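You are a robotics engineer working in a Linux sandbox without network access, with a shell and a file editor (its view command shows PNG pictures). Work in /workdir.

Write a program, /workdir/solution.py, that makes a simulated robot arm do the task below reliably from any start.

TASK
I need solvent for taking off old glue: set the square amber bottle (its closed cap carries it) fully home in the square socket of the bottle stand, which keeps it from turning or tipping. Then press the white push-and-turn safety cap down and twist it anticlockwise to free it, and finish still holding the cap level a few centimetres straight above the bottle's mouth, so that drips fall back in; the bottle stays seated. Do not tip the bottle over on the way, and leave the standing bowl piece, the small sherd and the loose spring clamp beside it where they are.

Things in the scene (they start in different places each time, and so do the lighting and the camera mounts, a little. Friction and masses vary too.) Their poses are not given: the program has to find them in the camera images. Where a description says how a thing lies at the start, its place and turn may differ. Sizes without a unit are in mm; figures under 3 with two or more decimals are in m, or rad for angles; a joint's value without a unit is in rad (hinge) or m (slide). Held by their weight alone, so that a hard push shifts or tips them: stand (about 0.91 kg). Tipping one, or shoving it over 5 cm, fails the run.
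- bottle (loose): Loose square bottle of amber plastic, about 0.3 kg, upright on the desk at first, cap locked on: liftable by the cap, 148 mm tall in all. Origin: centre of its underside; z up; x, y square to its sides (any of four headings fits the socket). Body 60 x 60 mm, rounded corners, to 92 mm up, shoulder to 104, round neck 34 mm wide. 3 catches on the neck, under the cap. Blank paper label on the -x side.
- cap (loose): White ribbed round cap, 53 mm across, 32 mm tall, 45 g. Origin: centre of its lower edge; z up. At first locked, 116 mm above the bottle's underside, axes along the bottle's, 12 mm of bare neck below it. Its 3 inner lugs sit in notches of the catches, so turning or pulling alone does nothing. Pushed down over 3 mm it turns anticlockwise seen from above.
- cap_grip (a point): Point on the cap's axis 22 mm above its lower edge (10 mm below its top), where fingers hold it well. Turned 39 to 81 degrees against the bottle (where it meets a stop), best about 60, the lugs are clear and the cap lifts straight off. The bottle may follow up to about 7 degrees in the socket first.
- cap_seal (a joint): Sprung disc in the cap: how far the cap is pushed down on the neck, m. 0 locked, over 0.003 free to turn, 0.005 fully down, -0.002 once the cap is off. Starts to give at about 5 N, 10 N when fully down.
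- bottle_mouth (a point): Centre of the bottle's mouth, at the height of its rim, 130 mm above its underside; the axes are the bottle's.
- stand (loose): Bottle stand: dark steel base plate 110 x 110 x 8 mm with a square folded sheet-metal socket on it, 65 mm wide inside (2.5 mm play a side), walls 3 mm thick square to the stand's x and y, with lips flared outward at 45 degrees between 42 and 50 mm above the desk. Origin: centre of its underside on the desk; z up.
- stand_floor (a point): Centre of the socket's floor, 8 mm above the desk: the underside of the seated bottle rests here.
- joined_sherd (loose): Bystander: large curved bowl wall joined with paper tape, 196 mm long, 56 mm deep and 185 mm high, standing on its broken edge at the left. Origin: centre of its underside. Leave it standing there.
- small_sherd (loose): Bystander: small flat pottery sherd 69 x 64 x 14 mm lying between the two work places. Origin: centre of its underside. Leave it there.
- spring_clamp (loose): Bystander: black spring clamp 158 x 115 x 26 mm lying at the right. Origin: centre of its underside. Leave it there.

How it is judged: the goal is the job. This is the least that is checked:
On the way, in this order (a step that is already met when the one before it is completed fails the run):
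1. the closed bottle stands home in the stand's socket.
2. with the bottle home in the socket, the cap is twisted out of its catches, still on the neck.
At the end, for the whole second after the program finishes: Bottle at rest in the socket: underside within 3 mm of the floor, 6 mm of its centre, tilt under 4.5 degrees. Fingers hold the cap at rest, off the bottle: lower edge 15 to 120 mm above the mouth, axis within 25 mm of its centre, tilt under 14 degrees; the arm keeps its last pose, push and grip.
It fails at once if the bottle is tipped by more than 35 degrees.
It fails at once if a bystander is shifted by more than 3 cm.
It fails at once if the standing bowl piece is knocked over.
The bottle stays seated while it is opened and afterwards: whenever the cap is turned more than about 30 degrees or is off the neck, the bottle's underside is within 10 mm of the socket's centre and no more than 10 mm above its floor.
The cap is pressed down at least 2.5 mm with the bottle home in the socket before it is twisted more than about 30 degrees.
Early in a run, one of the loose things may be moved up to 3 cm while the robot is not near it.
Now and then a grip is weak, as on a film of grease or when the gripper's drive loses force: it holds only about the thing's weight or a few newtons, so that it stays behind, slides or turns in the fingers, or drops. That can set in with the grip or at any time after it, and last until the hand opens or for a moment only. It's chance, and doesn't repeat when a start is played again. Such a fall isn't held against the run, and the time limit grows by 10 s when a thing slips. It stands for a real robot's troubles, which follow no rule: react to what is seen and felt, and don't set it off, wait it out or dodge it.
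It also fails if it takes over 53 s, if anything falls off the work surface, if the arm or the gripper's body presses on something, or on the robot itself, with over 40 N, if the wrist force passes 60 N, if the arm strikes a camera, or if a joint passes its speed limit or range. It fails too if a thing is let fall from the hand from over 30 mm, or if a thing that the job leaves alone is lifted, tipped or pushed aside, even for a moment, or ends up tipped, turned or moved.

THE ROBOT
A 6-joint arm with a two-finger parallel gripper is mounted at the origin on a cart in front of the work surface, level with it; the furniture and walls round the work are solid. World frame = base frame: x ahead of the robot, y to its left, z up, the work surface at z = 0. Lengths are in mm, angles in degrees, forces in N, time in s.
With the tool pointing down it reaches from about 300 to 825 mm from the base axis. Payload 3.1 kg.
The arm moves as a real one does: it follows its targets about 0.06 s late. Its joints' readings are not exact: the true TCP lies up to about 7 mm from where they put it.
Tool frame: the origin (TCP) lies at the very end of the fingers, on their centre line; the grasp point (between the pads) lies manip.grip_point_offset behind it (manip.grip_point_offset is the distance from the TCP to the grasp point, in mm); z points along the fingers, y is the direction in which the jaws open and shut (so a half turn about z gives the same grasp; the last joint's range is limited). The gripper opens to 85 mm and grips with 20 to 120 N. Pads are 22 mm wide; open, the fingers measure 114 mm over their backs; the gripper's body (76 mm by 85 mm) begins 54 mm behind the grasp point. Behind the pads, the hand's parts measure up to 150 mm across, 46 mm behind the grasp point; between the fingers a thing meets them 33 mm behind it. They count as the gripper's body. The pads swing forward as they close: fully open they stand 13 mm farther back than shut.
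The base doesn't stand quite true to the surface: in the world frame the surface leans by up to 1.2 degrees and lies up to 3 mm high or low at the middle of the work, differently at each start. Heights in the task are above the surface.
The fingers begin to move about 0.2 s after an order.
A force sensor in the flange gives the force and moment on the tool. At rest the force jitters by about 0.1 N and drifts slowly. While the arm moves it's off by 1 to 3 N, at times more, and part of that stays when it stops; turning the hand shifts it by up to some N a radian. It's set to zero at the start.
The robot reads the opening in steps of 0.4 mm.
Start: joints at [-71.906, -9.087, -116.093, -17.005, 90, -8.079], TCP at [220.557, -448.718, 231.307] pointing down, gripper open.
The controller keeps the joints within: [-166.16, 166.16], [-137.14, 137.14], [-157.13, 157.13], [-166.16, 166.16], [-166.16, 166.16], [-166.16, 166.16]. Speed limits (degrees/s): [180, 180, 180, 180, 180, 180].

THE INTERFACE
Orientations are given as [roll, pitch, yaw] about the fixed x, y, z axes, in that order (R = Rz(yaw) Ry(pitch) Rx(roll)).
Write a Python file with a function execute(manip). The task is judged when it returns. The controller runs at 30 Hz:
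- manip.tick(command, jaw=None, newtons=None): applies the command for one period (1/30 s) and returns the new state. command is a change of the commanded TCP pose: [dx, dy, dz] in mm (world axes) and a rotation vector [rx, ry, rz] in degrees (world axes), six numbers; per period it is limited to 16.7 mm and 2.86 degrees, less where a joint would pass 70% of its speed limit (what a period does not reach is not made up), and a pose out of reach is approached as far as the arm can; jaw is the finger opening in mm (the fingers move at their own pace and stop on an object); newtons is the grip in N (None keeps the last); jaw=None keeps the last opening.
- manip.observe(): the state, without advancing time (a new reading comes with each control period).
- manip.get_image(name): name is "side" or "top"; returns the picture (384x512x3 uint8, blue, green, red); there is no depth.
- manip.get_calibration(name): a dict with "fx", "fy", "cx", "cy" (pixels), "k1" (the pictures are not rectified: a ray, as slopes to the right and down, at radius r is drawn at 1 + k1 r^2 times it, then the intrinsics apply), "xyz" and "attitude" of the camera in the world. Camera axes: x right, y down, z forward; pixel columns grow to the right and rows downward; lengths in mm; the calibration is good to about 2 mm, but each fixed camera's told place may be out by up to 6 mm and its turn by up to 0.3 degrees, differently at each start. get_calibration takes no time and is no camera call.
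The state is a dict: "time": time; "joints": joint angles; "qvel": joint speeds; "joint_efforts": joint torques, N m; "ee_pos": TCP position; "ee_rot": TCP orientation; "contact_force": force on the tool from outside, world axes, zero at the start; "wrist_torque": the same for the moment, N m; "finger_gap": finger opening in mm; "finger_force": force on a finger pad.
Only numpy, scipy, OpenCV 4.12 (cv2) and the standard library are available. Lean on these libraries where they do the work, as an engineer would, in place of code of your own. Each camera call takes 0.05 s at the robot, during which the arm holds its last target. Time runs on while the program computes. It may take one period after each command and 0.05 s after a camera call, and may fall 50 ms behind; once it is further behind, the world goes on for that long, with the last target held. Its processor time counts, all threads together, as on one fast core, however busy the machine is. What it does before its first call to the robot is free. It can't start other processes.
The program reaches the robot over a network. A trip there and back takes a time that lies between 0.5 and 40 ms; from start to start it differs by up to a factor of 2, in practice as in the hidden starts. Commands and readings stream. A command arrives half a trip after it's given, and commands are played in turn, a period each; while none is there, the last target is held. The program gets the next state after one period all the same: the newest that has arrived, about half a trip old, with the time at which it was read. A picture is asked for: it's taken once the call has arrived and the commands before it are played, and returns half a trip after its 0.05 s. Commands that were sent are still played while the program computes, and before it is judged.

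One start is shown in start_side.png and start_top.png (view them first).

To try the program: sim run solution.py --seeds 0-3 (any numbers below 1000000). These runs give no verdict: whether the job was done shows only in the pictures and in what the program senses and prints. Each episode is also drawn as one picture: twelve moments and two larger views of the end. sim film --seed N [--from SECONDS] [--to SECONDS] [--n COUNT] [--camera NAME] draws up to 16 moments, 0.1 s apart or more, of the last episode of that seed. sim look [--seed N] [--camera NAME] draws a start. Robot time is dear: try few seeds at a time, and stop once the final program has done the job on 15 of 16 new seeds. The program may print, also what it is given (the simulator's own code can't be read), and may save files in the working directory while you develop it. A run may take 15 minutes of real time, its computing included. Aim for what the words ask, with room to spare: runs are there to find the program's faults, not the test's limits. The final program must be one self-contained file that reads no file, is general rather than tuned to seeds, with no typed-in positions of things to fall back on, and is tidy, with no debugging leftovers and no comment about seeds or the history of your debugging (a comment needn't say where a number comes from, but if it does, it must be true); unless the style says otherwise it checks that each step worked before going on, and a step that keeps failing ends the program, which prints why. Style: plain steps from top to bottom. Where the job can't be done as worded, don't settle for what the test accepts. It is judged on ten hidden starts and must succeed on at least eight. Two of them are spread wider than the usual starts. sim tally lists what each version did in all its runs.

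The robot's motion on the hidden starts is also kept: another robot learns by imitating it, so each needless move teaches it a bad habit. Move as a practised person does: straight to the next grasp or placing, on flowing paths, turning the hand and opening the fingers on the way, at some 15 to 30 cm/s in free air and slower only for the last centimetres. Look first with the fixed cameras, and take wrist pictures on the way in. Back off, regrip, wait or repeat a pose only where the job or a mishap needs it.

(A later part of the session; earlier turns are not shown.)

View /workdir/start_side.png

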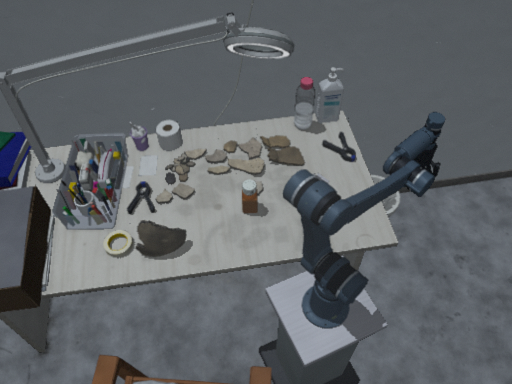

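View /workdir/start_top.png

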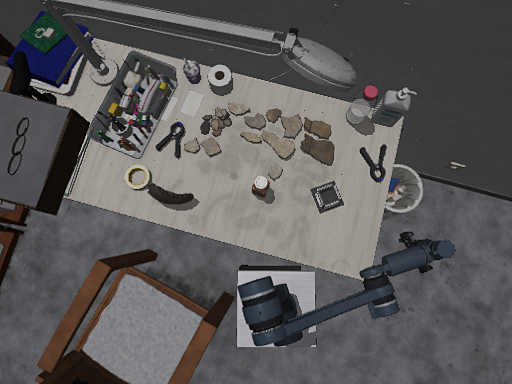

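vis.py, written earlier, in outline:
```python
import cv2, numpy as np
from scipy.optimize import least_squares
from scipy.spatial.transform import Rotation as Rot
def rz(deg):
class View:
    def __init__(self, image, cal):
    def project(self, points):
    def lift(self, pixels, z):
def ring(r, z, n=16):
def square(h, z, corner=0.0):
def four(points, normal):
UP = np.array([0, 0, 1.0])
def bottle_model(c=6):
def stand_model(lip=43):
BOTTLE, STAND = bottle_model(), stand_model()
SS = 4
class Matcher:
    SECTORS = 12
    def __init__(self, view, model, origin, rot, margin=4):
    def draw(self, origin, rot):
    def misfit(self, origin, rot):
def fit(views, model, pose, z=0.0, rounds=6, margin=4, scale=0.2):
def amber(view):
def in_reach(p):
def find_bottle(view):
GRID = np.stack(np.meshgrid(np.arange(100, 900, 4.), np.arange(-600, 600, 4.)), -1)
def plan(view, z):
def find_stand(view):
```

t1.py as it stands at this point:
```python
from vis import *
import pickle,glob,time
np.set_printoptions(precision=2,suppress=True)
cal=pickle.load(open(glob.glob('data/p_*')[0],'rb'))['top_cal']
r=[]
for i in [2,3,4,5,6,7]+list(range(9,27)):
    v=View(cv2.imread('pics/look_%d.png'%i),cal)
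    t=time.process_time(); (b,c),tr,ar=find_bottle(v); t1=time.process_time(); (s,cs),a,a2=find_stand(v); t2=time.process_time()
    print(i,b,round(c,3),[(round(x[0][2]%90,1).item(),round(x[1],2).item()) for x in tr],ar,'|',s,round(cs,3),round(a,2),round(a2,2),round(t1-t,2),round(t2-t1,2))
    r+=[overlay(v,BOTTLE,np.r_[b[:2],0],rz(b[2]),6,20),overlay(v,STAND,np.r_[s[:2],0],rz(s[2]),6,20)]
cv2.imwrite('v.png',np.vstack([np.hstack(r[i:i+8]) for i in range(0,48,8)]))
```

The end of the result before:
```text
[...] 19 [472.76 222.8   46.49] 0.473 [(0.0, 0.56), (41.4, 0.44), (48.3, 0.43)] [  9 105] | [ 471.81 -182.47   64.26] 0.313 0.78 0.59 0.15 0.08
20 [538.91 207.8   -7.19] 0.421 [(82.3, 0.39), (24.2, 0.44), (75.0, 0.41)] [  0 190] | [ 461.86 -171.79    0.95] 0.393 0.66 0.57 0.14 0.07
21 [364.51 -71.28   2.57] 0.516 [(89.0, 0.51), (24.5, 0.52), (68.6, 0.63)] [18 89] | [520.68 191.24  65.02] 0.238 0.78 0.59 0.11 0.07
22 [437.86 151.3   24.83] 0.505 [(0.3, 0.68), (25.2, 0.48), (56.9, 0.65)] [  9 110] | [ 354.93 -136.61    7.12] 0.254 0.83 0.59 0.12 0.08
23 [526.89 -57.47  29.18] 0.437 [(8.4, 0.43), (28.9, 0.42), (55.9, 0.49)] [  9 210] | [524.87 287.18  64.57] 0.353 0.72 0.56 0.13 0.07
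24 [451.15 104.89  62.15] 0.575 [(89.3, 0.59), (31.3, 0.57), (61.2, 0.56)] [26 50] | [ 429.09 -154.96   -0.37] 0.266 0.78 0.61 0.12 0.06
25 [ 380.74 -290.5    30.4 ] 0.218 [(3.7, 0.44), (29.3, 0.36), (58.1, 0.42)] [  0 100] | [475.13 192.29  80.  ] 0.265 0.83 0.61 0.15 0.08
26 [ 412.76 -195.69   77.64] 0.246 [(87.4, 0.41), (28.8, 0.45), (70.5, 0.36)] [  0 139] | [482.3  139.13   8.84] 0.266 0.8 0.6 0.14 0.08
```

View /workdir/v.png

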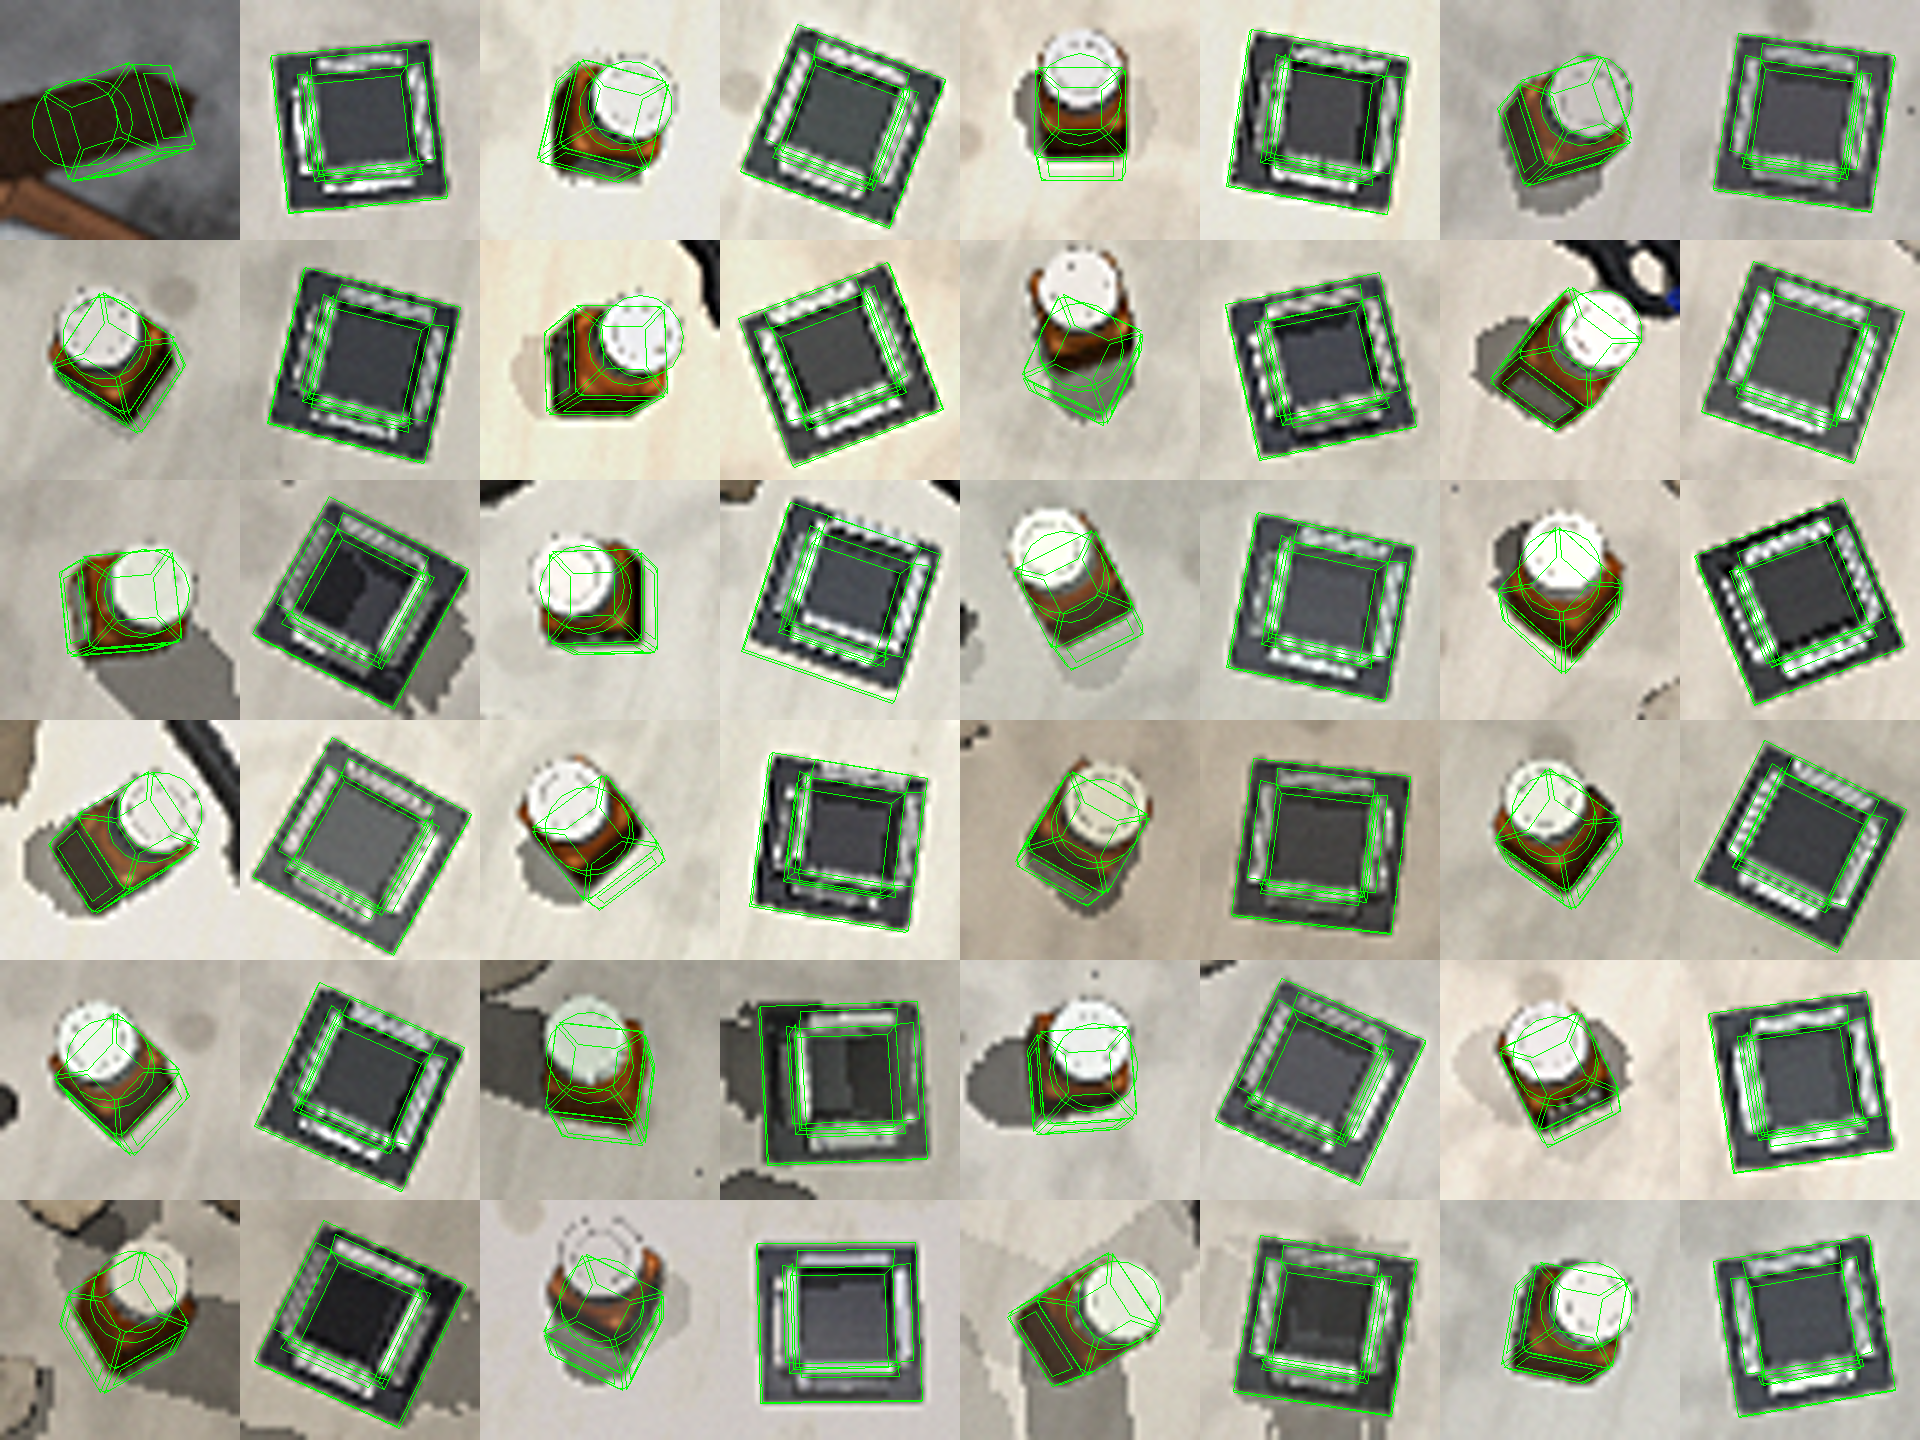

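```bash
cd /workdir; cat > vis.py <<'E'
import cv2, numpy as np
from scipy.optimize import least_squares
from scipy.spatial.transform import Rotation as Rot

def rz(deg):
    c, s = np.cos(np.radians(deg)), np.sin(np.radians(deg))
    return np.array([[c, -s, 0], [s, c, 0], [0, 0, 1]])

def vivid(bgr):
    grey = bgr.mean(-1, keepdims=True)
    return grey + 2.5 * (bgr - grey)

class View:
    def __init__(self, image, cal):
        self.image = image.astype(np.float32)
        self.k1 = cal["k1"]
        self.pos = np.asarray(cal["xyz"], float)
        self.rot = Rot.from_euler("xyz", cal["attitude"], degrees=True).as_matrix()
        self.focal = np.array([cal["fx"], cal["fy"]])
        self.centre = np.array([cal["cx"], cal["cy"]])
        u, v = self.project(GRID3[::8, ::8][DESKISH[::8, ::8]]).round().astype(int).T
        self.colour = self.image / np.percentile(self.image[v.clip(0, 383), u.clip(0, 511)], 70, axis=0).astype(np.float32)
        self.vivid = vivid(self.colour)
    def project(self, points):
        p = (np.asarray(points, float) - self.pos) @ self.rot
        s = p[..., :2] / p[..., 2:]
        return s * (1 + self.k1 * (s * s).sum(-1, keepdims=True)) * self.focal + self.centre
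    def lift(self, pixels, z):
        d = (np.asarray(pixels, float) - self.centre) / self.focal
        s = d
        for _ in range(5):
            s = d / (1 + self.k1 * (s * s).sum(-1, keepdims=True))
        ray = np.concatenate([s, np.ones_like(s[..., :1])], -1) @ self.rot.T
        return self.pos + ray * (z - self.pos[2]) / ray[..., 2:]

GRID = np.stack(np.meshgrid(np.arange(100, 900, 4.), np.arange(-640, 640, 4.)), -1)
GRID3 = np.dstack([GRID, np.zeros(GRID.shape[:2])])
DESKISH = (abs(GRID[..., 0] - 450) < 150) & (abs(GRID[..., 1]) < 350)

def ring(r, z, n=16):
    a = np.arange(n) * 2 * np.pi / n
    return np.c_[r * np.cos(a), r * np.sin(a), np.full(n, z)]
def square(h, z, corner=0.0):
    a = np.radians([0, 45, 90])
    q = np.c_[h - corner + corner * np.cos(a), h - corner + corner * np.sin(a), np.full(3, z)]
    return np.vstack([q @ rz(90 * k).T for k in range(4)])
def solid(colour, *outlines):
    return [(np.vstack(outlines), None, np.ones(3) * colour)]
def four(colour, low, high, normal):
    (x0, w0, z0), (x1, w1, z1) = low, high
    p = np.array([[x0, -w0, z0], [x0, w0, z0], [x1, w1, z1], [x1, -w1, z1]], float)
    return [(p @ rz(90 * k).T, rz(90 * k) @ normal, np.ones(3) * colour) for k in range(4)]
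DARK_AMBER, AMBER = np.array([.12, .2, .35]), np.array([.12, .36, .68])
def bottle_model(c=6):
    return (solid(DARK_AMBER, square(30, 0, c), square(30, 92, c))
      + four(DARK_AMBER, (30, 28, 0), (30, 28, 92), [1, 0, 0])
      + four([.2, .25, .35], (30, 22, 16), (30, 22, 74), [1, 0, 0])
      + solid(AMBER, square(30, 92, c), ring(17, 104))
      + four(AMBER, (30, 28, 92), (14, 12, 104), [.6, 0, .8])
      + solid(.55, ring(26.5, 116), ring(26.5, 148)) + solid(1.1, ring(26.5, 148)))
def stand_model(lip=43):
    return (solid(.25, square(55, 0), square(55, 8)) + solid(.3, square(55, 8)) + solid(.3, square(32.5, 8))
      + four(.35, (32.5, 32.5, 8), (32.5, 32.5, 42), [-1, 0, 0])
      + four(.35, (35.5, 35.5, 8), (35.5, 35.5, 42), [1, 0, 0])
      + four(.75, (32.5, 33, 42), (lip, 33, 50), [0, 0, 1]))
BOTTLE, STAND = bottle_model(), stand_model()
SS = 4
class Sketch:
    SECTORS = 12
    def __init__(self, view, model, origin, rot, margin=3):
        self.view = view
        eye = rot.T @ (view.pos - origin)
        faces = [(p, c) for p, n, c in model if n is None or (eye - p[0]) @ n > 0]
        self.points = np.vstack([p for p, _ in faces])
        self.splits = np.cumsum([len(p) for p, _ in faces])[:-1]
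        self.palette = vivid(np.vstack([np.full((self.SECTORS, 3), .95)] + [c for _, c in faces]))
        self.n = len(self.palette)
        px = view.project(self.points @ rot.T + origin)
        self.lo = np.floor(px.min(0)).astype(int) - margin
        w, h = self.size = np.ceil(px.max(0)).astype(int) + margin + 1 - self.lo
        v, u = np.mgrid[:h, :w]
        sector = ((np.arctan2(v - h / 2, u - w / 2) / (2 * np.pi) % 1) * self.SECTORS).astype(np.uint8)
        self.back = sector.repeat(SS, 0).repeat(SS, 1)
        self.cell = (v * w + u).repeat(SS, 0).repeat(SS, 1).ravel() * self.n
        self.nominal = self.cover(origin, rot)
        inside = (self.nominal[:, self.SECTORS:].sum(1) > .5).reshape(h, w).astype(np.uint8)
        self.used = cv2.dilate(inside, cv2.getStructuringElement(cv2.MORPH_ELLIPSE, (2 * margin + 1,) * 2)).ravel() > 0
        self.seen = self.crop(0).reshape(-1, 3)[self.used]
        self.weight = np.ones((len(self.seen), 1))
    def crop(self, pad):
        size = self.size + 2 * pad
        return cv2.getRectSubPix(self.view.vivid, size.tolist(), (self.lo + (self.size - 1) / 2).tolist()) if 0 else \
            self.view.vivid.take(np.arange(size[1]) + self.lo[1] - pad, 0, mode="clip").take(np.arange(size[0]) + self.lo[0] - pad, 1, mode="clip")
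    def cover(self, origin, rot):
        px = (self.view.project(self.points @ rot.T + origin) - self.lo + 0.5) * SS - 0.5
        labels = self.back.copy()
        for k, p in enumerate(np.split(np.round(px * 16).astype(np.int32), self.splits)):
            cv2.fillConvexPoly(labels, cv2.convexHull(p), self.SECTORS + k, cv2.LINE_8, 4)
        return np.bincount(self.cell + labels.ravel(), minlength=self.size.prod() * self.n).reshape(-1, self.n) / SS ** 2
    def slide(self, pad):
        template = (self.nominal @ self.palette).reshape(*self.size[::-1], 3).astype(np.float32)
        score = cv2.matchTemplate(self.crop(pad), template, cv2.TM_CCOEFF_NORMED)
        _, best, _, at = cv2.minMaxLoc(score)
        return best, np.array(at) - pad
    def misfit(self, origin, rot):
        cover = self.cover(origin, rot)[self.used]
        a = cover * self.weight
        colours = np.linalg.solve(a.T @ cover + .3 * np.eye(self.n), a.T @ self.seen + .3 * self.palette)
        return cover @ colours - self.seen

def search(view, model, xy, pad, z=0.0, yaws=range(0, 90, 9)):
    origin = np.r_[xy[:2], z]
    found = [(*Sketch(view, model, origin, rz(yaw)).slide(pad), yaw) for yaw in yaws]
    score, shift, yaw = max(found, key=lambda f: f[0])
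    mid = origin + [0, 0, 40]
    return np.r_[view.lift(view.project(mid) + shift, mid[2])[:2], yaw], score

def fit(views, model, pose, z=0.0, rounds=6, scale=0.2):
    pose = np.array(pose, float)
    steps = np.array([1.5, 1.5, 3.0])
    place = lambda p: (np.array([p[0], p[1], z]), rz(p[2]))
    for it in range(rounds):
        if it % 3 == 0:
            ms = [Sketch(v, model, *place(pose)) for v in views]
        for m in ms:
            m.weight = 1 / (1 + (m.misfit(*place(pose)) ** 2).mean(1, keepdims=True) / scale ** 2)
        res = lambda p: np.concatenate([(m.misfit(*place(p)) * np.sqrt(m.weight)).ravel() for m in ms])
        J = np.stack([(res(pose + d) - res(pose - d)) / 2 for d in np.diag(steps)], 1)
        step = np.clip(np.linalg.lstsq(J, -res(pose), rcond=None)[0] * 1.5, -2, 2)
        pose += step * steps
    cost = np.mean([np.log1p((m.misfit(*place(pose)) ** 2).mean(1) / scale ** 2).mean() for m in ms])
    return pose, cost

def amber(view):
    b, g, r = cv2.split(cv2.GaussianBlur(view.colour, (0, 0), 1.0))
    return ((r - g > 0.2 * r + .02) & (g >= b - .03) & (r - b > 0.3 * r)).astype(np.uint8)

def in_reach(p):
    r = np.hypot(p[..., 0], p[..., 1])
    return (r > 270) & (r < 850) & (p[..., 0] > 150) & (abs(p[..., 1]) < 550)

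def find_bottle(view):
    n, lab, st, cen = cv2.connectedComponentsWithStats(cv2.dilate(amber(view), np.ones((3, 3), np.uint8)))
    w = view.lift(cen, 90)
    area = st[:, 4] * in_reach(w); area[0] = 0
    c = [search(view, BOTTLE, w[k], 10) for k in np.argsort(-area)[:3] if area[k] > 10]
    pose, score = max(c, key=lambda t: t[1])
    return fit([view], BOTTLE, pose), pose, [round(x[1], 2) for x in c]

def plan(view, z):
    px = view.project(GRID3 + [0, 0, z]).astype(np.float32)
    return cv2.remap(view.colour, px, None, cv2.INTER_LINEAR)
def find_stand(view):
    g = np.log(plan(view, 15).mean(2) + .1)
    v, u = np.mgrid[-21:22, -21:22] * 4.0
    best = []
    for yaw in range(0, 90, 15):
        c, s = np.cos(np.radians(yaw)), np.sin(np.radians(yaw))
        d = np.maximum(abs(c * u + s * v), abs(c * v - s * u))
        t = np.select([d < 28, d < 42, d < 56], [0, .55, 0], 1).astype(np.float32)
        best.append(cv2.matchTemplate(g, cv2.GaussianBlur(t, (0, 0), 1), cv2.TM_CCOEFF_NORMED))
    best = np.max(best, 0) * in_reach(GRID[21:-21, 21:-21])
    c = []
    for _ in range(3):
        j, i = cv2.minMaxLoc(best)[3]
        cv2.circle(best, (j, i), 15, 0, -1)
        c.append(search(view, STAND, GRID[i + 21, j + 21], 5))
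    pose, score = max(c, key=lambda t: t[1])
    return fit([view], STAND, pose), pose, [round(x[1], 2) for x in c]

def overlay(view, model, origin, rot, k=8, half=26, up=None):
    c = np.round(view.project(origin + [0, 0, up if up is not None else 70 if model is BOTTLE else 10])).astype(int) - half
    im = cv2.resize(np.clip(view.image[c[1]:c[1] + 2 * half, c[0]:c[0] + 2 * half] * 1.3, 0, 255).astype(np.uint8), None, fx=k, fy=k, interpolation=cv2.INTER_CUBIC)
    eye = rot.T @ (view.pos - origin)
    for p, n, _ in model:
        if n is None or (eye - p.mean(0)) @ n > 0:
            q = ((view.project(p @ rot.T + origin) - c + .5) * k - .5).astype(np.int32)
            cv2.polylines(im, [cv2.convexHull(q)], True, (0, 255, 0), 1)
    return im
E
cat > t1.py <<'E'
from vis import *
import pickle,glob,time
np.set_printoptions(precision=1,suppress=True)
cal=pickle.load(open(glob.glob('data/p_*')[0],'rb'))['top_cal']
r=[]
for i in [2,3,4,5,6,7]+list(range(9,27)):
    v=View(cv2.imread('pics/look_%d.png'%i),cal)
    t=time.process_time(); (b,c),b0,sb=find_bottle(v); t1=time.process_time(); (s,cs),s0,ss=find_stand(v); t2=time.process_time()
    print(i,b,b-b0,fit([v],BOTTLE,b,rounds=9)[0]-b,round(c,2),sb,'|',s,s-s0,round(cs,2),ss,round(t1-t,2),round(t2-t1,2))
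    r+=[overlay(v,BOTTLE,np.r_[b[:2],0],rz(b[2]),6,20),overlay(v,STAND,np.r_[s[:2],0],rz(s[2]),6,20)]
cv2.imwrite('v.png',np.vstack([np.hstack(r[i:i+8]) for i in range(0,48,8)]))
E
python3 t1.py
```

View /workdir/v.png

```text
2 [476.2 107.1  60.7] [ 0.9 -0.5 -2.3] [-0.  0. -0.] 0.25 [0.86] | [ 460.5 -114.8    4.6] [ 0.5  1.2 -4.4] 0.31 [0.77, 0.56, 0.53] 0.09 0.25
3 [ 397.  -210.    -3.3] [ 0.4  0.4 -3.3] [ 0.  -0.1  0.2] 0.27 [0.86] | [469.6 114.9  68.3] [-2.5 -1.  -3.7] 0.27 [0.83, 0.6, 0.58] 0.09 0.23
4 [532.9  88.9  -0.6] [-0.3  0.9 -0.6] [-0.  -0.2 -0.7] 0.29 [0.81] | [ 398.  -281.9   78.8] [-2.1  2.3 -2.2] 0.32 [0.84, 0.58, 0.57] 0.11 0.27
5 [ 467.5 -202.3   15.2] [-1.1  2.7 -2.8] [ 0.  -0.1 -0.1] 0.2 [0.83, 0.26] | [464.4 168.2  80.7] [ 0.4  0.2 -0.3] 0.23 [0.88, 0.59, 0.56] 0.16 0.24
6 [489.2 237.7  52.6] [-1.7  0.3 -1.4] [-0.1  0.   0.1] 0.24 [0.88] | [ 377.  -173.2   74.4] [ 1.  -1.2  2.4] 0.28 [0.85, 0.58, 0.57] 0.08 0.25
7 [ 451.9 -297.8   -0.2] [ 0.2 -1.3 -0.2] [-0.  -0.1  0.8] 0.33 [0.83] | [465.9 316.4  20.4] [-2.2  0.4  2.4] 0.33 [0.84, 0.57, 0.53] 0.1 0.26
9 [407.3 108.3  12.3] [-2.   1.   3.3] [0.1 0.1 0.6] 0.29 [0.74] | [ 456.9 -103.    10.9] [-3.1  1.   1.9] 0.31 [0.84, 0.57, 0.58] 0.1 0.26
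10 [ 508.5 -299.6   50.7] [ 1.3 -0.8 -3.3] [0.2 0.1 0.5] 0.36 [0.72] | [421.5  74.2  70.2] [ 1.5 -1.9 -1.8] 0.27 [0.81, 0.53, 0.56] 0.1 0.31
11 [ 328.6 -197.3    6.6] [ 0.6  0.  -2.4] [0.3 0.1 0.1] 0.31 [0.73] | [499.3 212.   60.9] [-0.7  0.  -2.1] 0.33 [0.84, 0.55, 0.54] 0.09 0.25
12 [378.  299.9   0.2] [ 0.9 -1.2  0.2] [ 0.1 -0.1  0.1] 0.25 [0.86] | [ 492.  -291.5   69.6] [-0.2  1.1 -2.4] 0.36 [0.75, 0.56, 0.57] 0.08 0.26
13 [525.8 257.4  27.2] [-0.   0.4  0.2] [ 0.1  0.  -0.2] 0.18 [0.88] | [ 444.9 -273.8   76.5] [ 0.9 -1.8  4.5] 0.29 [0.79, 0.57, 0.57] 0.11 0.23
14 [536.8  75.4  53.7] [ 0.7  1.3 -0.3] [-0.1  0.1  0.2] 0.3 [0.83] | [ 372.  -124.    20.1] [ 0.  -0.   2.1] 0.34 [0.87, 0.57, 0.52] 0.09 0.24
15 [ 514.1 -314.5   31. ] [ 1.9 -2.4  4. ] [ 0.1 -0.1 -0. ] 0.21 [0.72] | [378.5 145.8  59.7] [-1.5  1.8 -3.3] 0.18 [0.87, 0.61, 0.58] 0.11 0.29
16 [381.9 214.6  39.9] [ 0.3 -0.5  3.9] [-0.  -0.2  0.2] 0.31 [0.77] | [ 527.5 -344.3   79.4] [-0.4  3.9 -1.6] 0.3 [0.86, 0.58, 0.54] 0.09 0.27
17 [ 408.6 -105.7   56.8] [ 0.5 -0.8  2.8] [-0.  -0.  -0.1] 0.21 [0.78] | [441.  170.3  82.2] [ 0.9 -1.8  1.2] 0.21 [0.87, 0.57, 0.56] 0.11 0.27
18 [469.5 156.6  52.1] [-0.4  1.2 -1.9] [-0.1 -0.  -0.4] 0.3 [0.86] | [ 465.7 -116.3   62.2] [ 1.7 -0.3 -0.8] 0.32 [0.83, 0.53, 0.56] 0.1 0.26
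19 [484.5 231.9  43.9] [ 0.1  0.8 -1.1] [ 0.   0.  -0.4] 0.25 [0.83] | [ 472.1 -182.5   64.4] [0.1 1.5 1.4] 0.31 [0.84, 0.56, 0.56] 0.11 0.27
20 [551.7 211.   81. ] [1.8 0.2 0. ] [-0.  -0.   0.2] 0.26 [0.79] | [ 461.4 -172.1    1.2] [-2.5  0.   1.2] 0.39 [0.68, 0.52, 0.55] 0.1 0.25
21 [381.6 -69.1  -0.1] [ 0.7 -0.4 -0.1] [0.  0.  0.3] 0.29 [0.75] | [520.8 191.3  65. ] [-3.4 -0.7  2. ] 0.25 [0.81, 0.57, 0.53] 0.09 0.27
22 [449.1 156.4  25.1] [ 1.1  0.1 -1.9] [ 0.   0.1 -0.8] 0.28 [0.79] | [ 354.9 -136.7    7.1] [-1.1 -0.7 -1.9] 0.27 [0.86, 0.59, 0.53] 0.11 0.27
23 [538.6 -67.1  29.5] [ 0.7 -1.6  2.5] [-0.2 -0.1  0.8] 0.25 [0.77] | [525.  287.2  64.7] [ 0.9 -0.8  1.7] 0.38 [0.76, 0.57, 0.49] 0.11 0.25
24 [479.1 104.1  61. ] [-0.4 -0.8 -2. ] [ 0.1 -0.1  0.1] 0.21 [0.73, 0.77] | [ 429.6 -155.1   -0.6] [ 1.6  0.9 -0.6] 0.27 [0.84, 0.58, 0.5] 0.16 0.28
25 [ 382.4 -294.1   30.3] [ 2.1 -0.7  3.3] [0.4 0.1 0.8] 0.21 [0.8] | [475.3 192.3  80. ] [-0.7  0.3 -1. ] 0.26 [0.85, 0.54, 0.54] 0.11 0.27
26 [ 414.2 -199.    73.7] [-0.9 -0.7 -7.3] [ 0.   0.1 -1. ] 0.24 [0.86] | [482.4 139.1   8.8] [-1.6 -0.9 -0.2] 0.27 [0.83, 0.57, 0.54] 0.09 0.26
```

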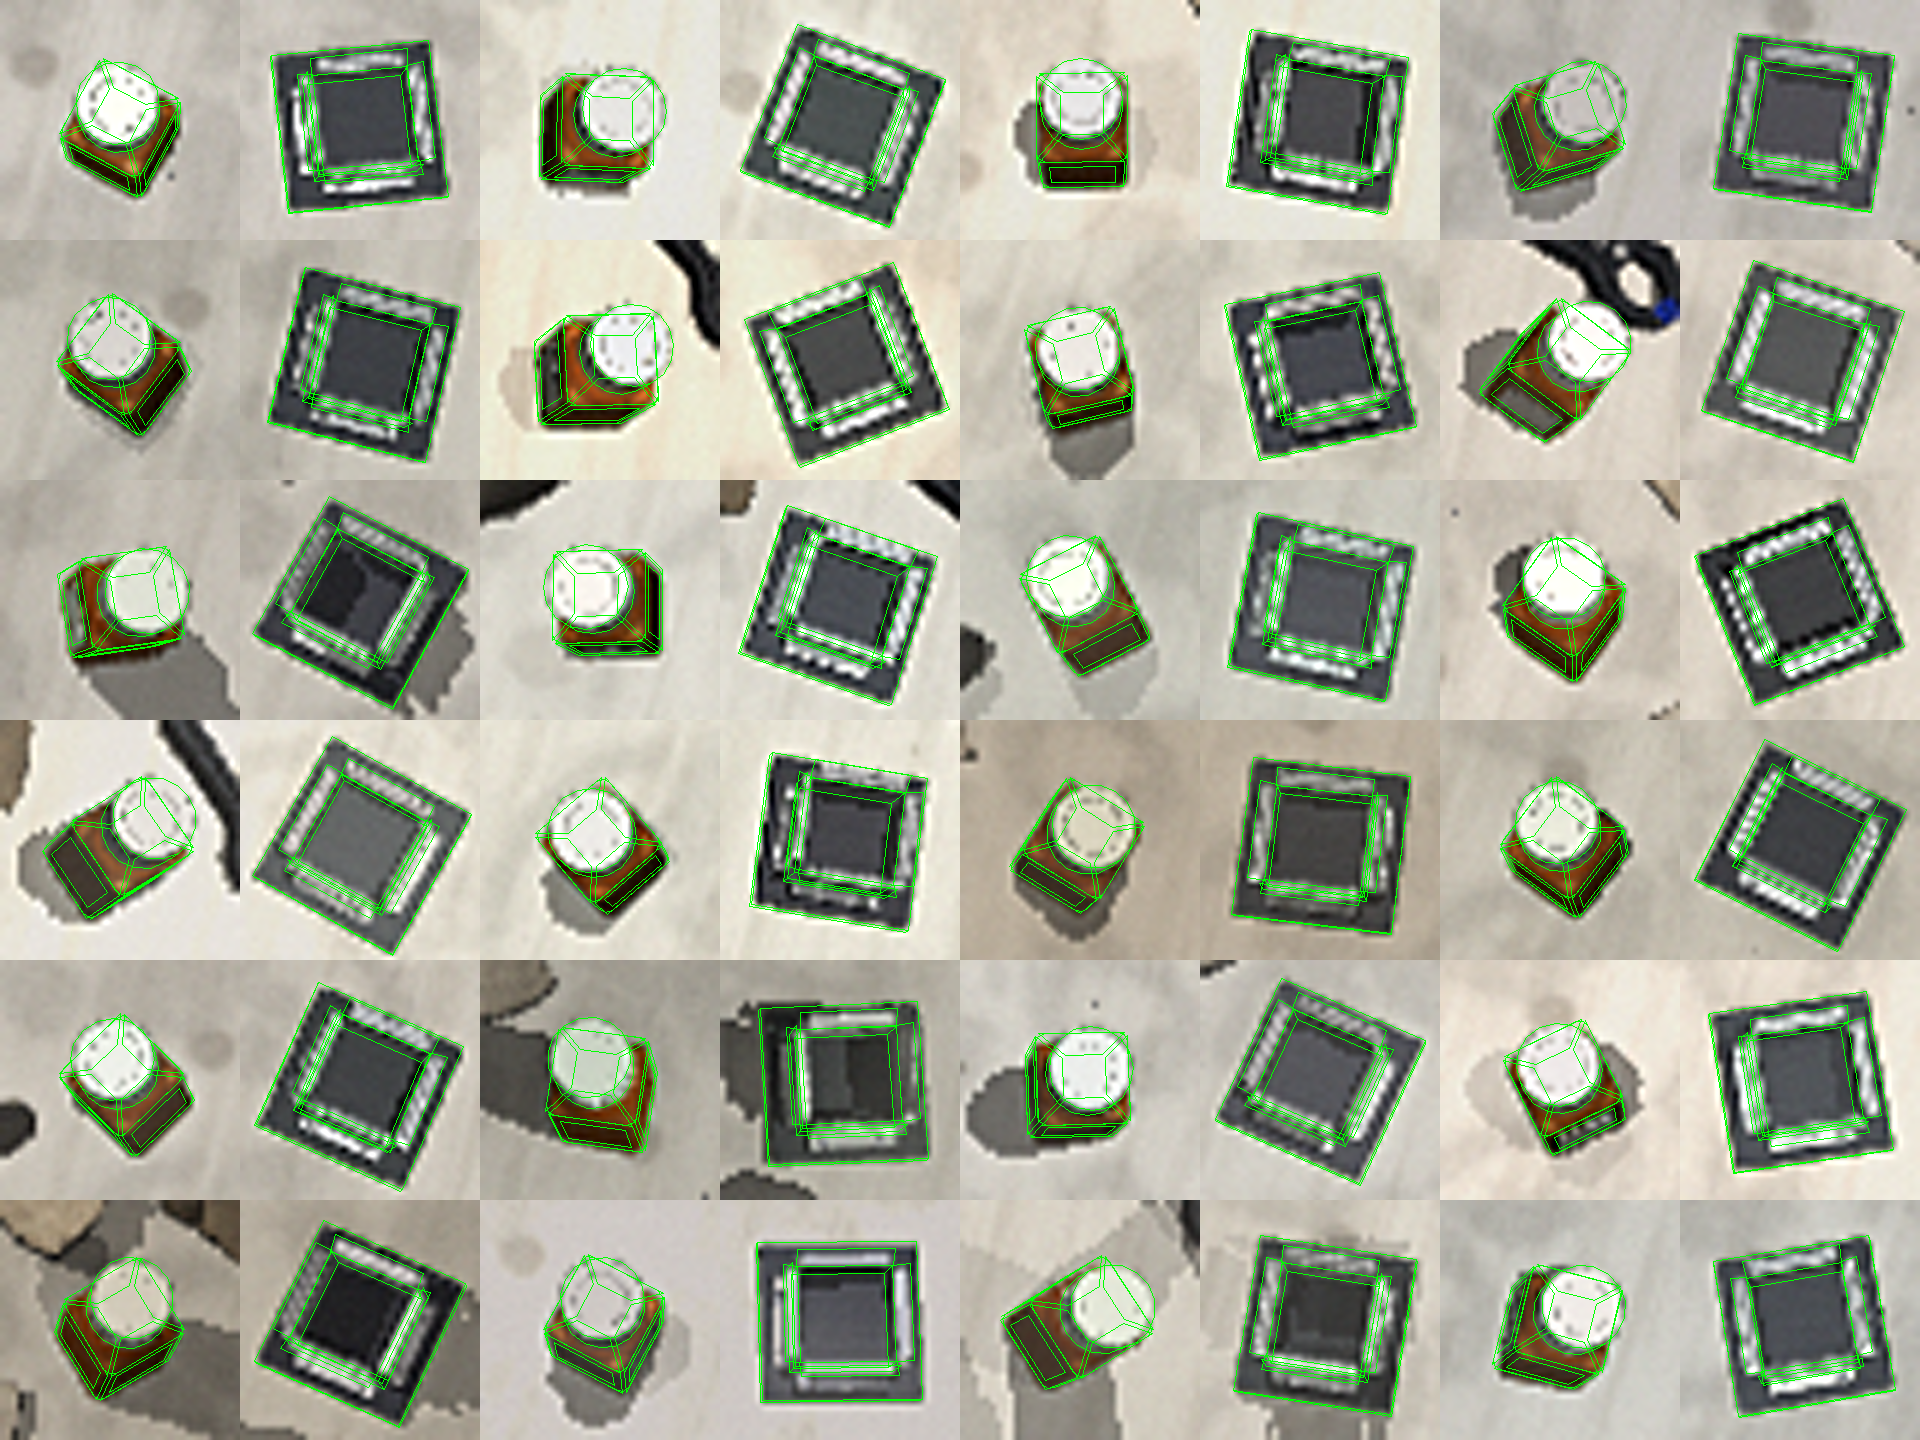

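```bash
cd /workdir; cat > ex_main.py <<'E'
import pickle
def execute(manip):
    L=[]; P=[]; st={'s':manip.observe(),'tag':'start'}
    cmd=st['s']['ee_pos'].copy(); R=[Rot.from_euler('xyz',st['s']['ee_rot'],degrees=True)]
    def go(p,yaw,jaw=None,n=None):
        Rn=Rot.from_euler('xyz',[180,0,yaw],degrees=True) if np.isscalar(yaw) else yaw
        d=np.r_[p-cmd,(Rn*R[0].inv()).as_rotvec(degrees=True)]
        cmd[:]=p; R[0]=Rn
        st['s']=manip.tick(d,jaw,n); L.append((st['tag'],cmd.copy(),Rn.as_euler('xyz',degrees=True),st['s'])); return st['s']
    def move(p,yaw,T,jaw=None):
        p0=cmd.copy(); R0=R[0]; rv=(Rot.from_euler('xyz',[180,0,yaw],degrees=True)*R0.inv()).as_rotvec(); N=int(T*30)
        for i in range(1,N+1):
            u=.5-.5*np.cos(np.pi*i/N); go(p0+(np.array(p)-p0)*u,Rot.from_rotvec(rv*u)*R0,jaw)
    def wait(n,jaw=None,f=None):
        for _ in range(n): go(cmd.copy(),R[0],jaw,f)
    def snap(tag):
        vs=[]
        for n in ('top','side'):
            im=manip.get_image(n); c=manip.get_calibration(n); P.append((tag,n,im,c,manip.observe())); vs.append(View(im,c))
        st['tag']=tag; return vs
    try:
        top,side=snap('start')
        (b,_),_,_=find_bottle(top); (s,_),_,_=find_stand(top); print(b,s)
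        y0=-50
        move([b[0],b[1],215],y0,3); wait(4); snap('high')
        move([b[0],b[1],165],y0,.6); wait(4); snap('hover')
        move([b[0],b[1],119],y0,.8); wait(4); snap('down')
        wait(30,0,60); snap('closed')
        move([b[0],b[1],190],y0,1); wait(6); snap('lifted')
        y1=y0+(s[2]-b[2]+45)%90-45
        move([s[0],s[1],180],y1,2); wait(6); snap('over')
        f0=st['s']['contact_force'].copy()
        while cmd[2]>115:
            f=st['s']['contact_force']-f0
            if f[2]>18: break
            d=np.r_[np.clip(.04*np.sign(f[:2])*np.maximum(abs(f[:2])-1,0),-.5,.5),-(.8 if f[2]<2 else .25)]
            go(cmd+d,y1)
        wait(8); snap('pressed')
        if cmd[2]<135:
            for i in range(1,61):
                f=st['s']['contact_force']-f0
                d=np.r_[np.clip(.04*np.sign(f[:2])*np.maximum(abs(f[:2])-1,0),-.5,.5),0]
                go(cmd+d,y1+65*(.5-.5*np.cos(np.pi*i/60)))
            wait(6); snap('twisted')
            move(cmd+[0,0,14],y1+65,1.2); wait(6); snap('eased')
            move(cmd+[0,0,40],y1+65,1.2); wait(6); snap('end')
    finally:
        pickle.dump((L,P),open('/workdir/data/ex_%d_%d.pkl'%(b[0],b[1]),'wb'))
E
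cat vis.py ex_main.py > ex.py; sim run ex.py --seeds 2-3; ls data
```

```text
seed 2: ran (20.44 s, 0.17 s of it while the program computed)
  peaks (forces smoothed over 0.04 s; joint_speed as a share of its limit): {'wrist_N': 20.18, 'joint_speed': 0.29}
  printed:
    [ 399.48546813 -251.49859028   49.47797763] [504.53493065 238.16932267  66.76616835]
seed 3: ran (13.72 s, 0.27 s of it while the program computed)
  peaks (forces smoothed over 0.04 s; joint_speed as a share of its limit): {'wrist_N': 15.53, 'joint_speed': 0.27}
  printed:
    [486.877135   110.19120077  61.46376565] [ 476.20584269 -113.85155245    4.79559705]
seed 2 drawn, picture: /workdir/pics/film_4_2.png
seed 3 drawn, picture: /workdir/pics/film_4_3.png
2 run
ex_399_-251.pkl
ex_486_110.pkl
p_51888819.pkl
p_54134945.pkl
```

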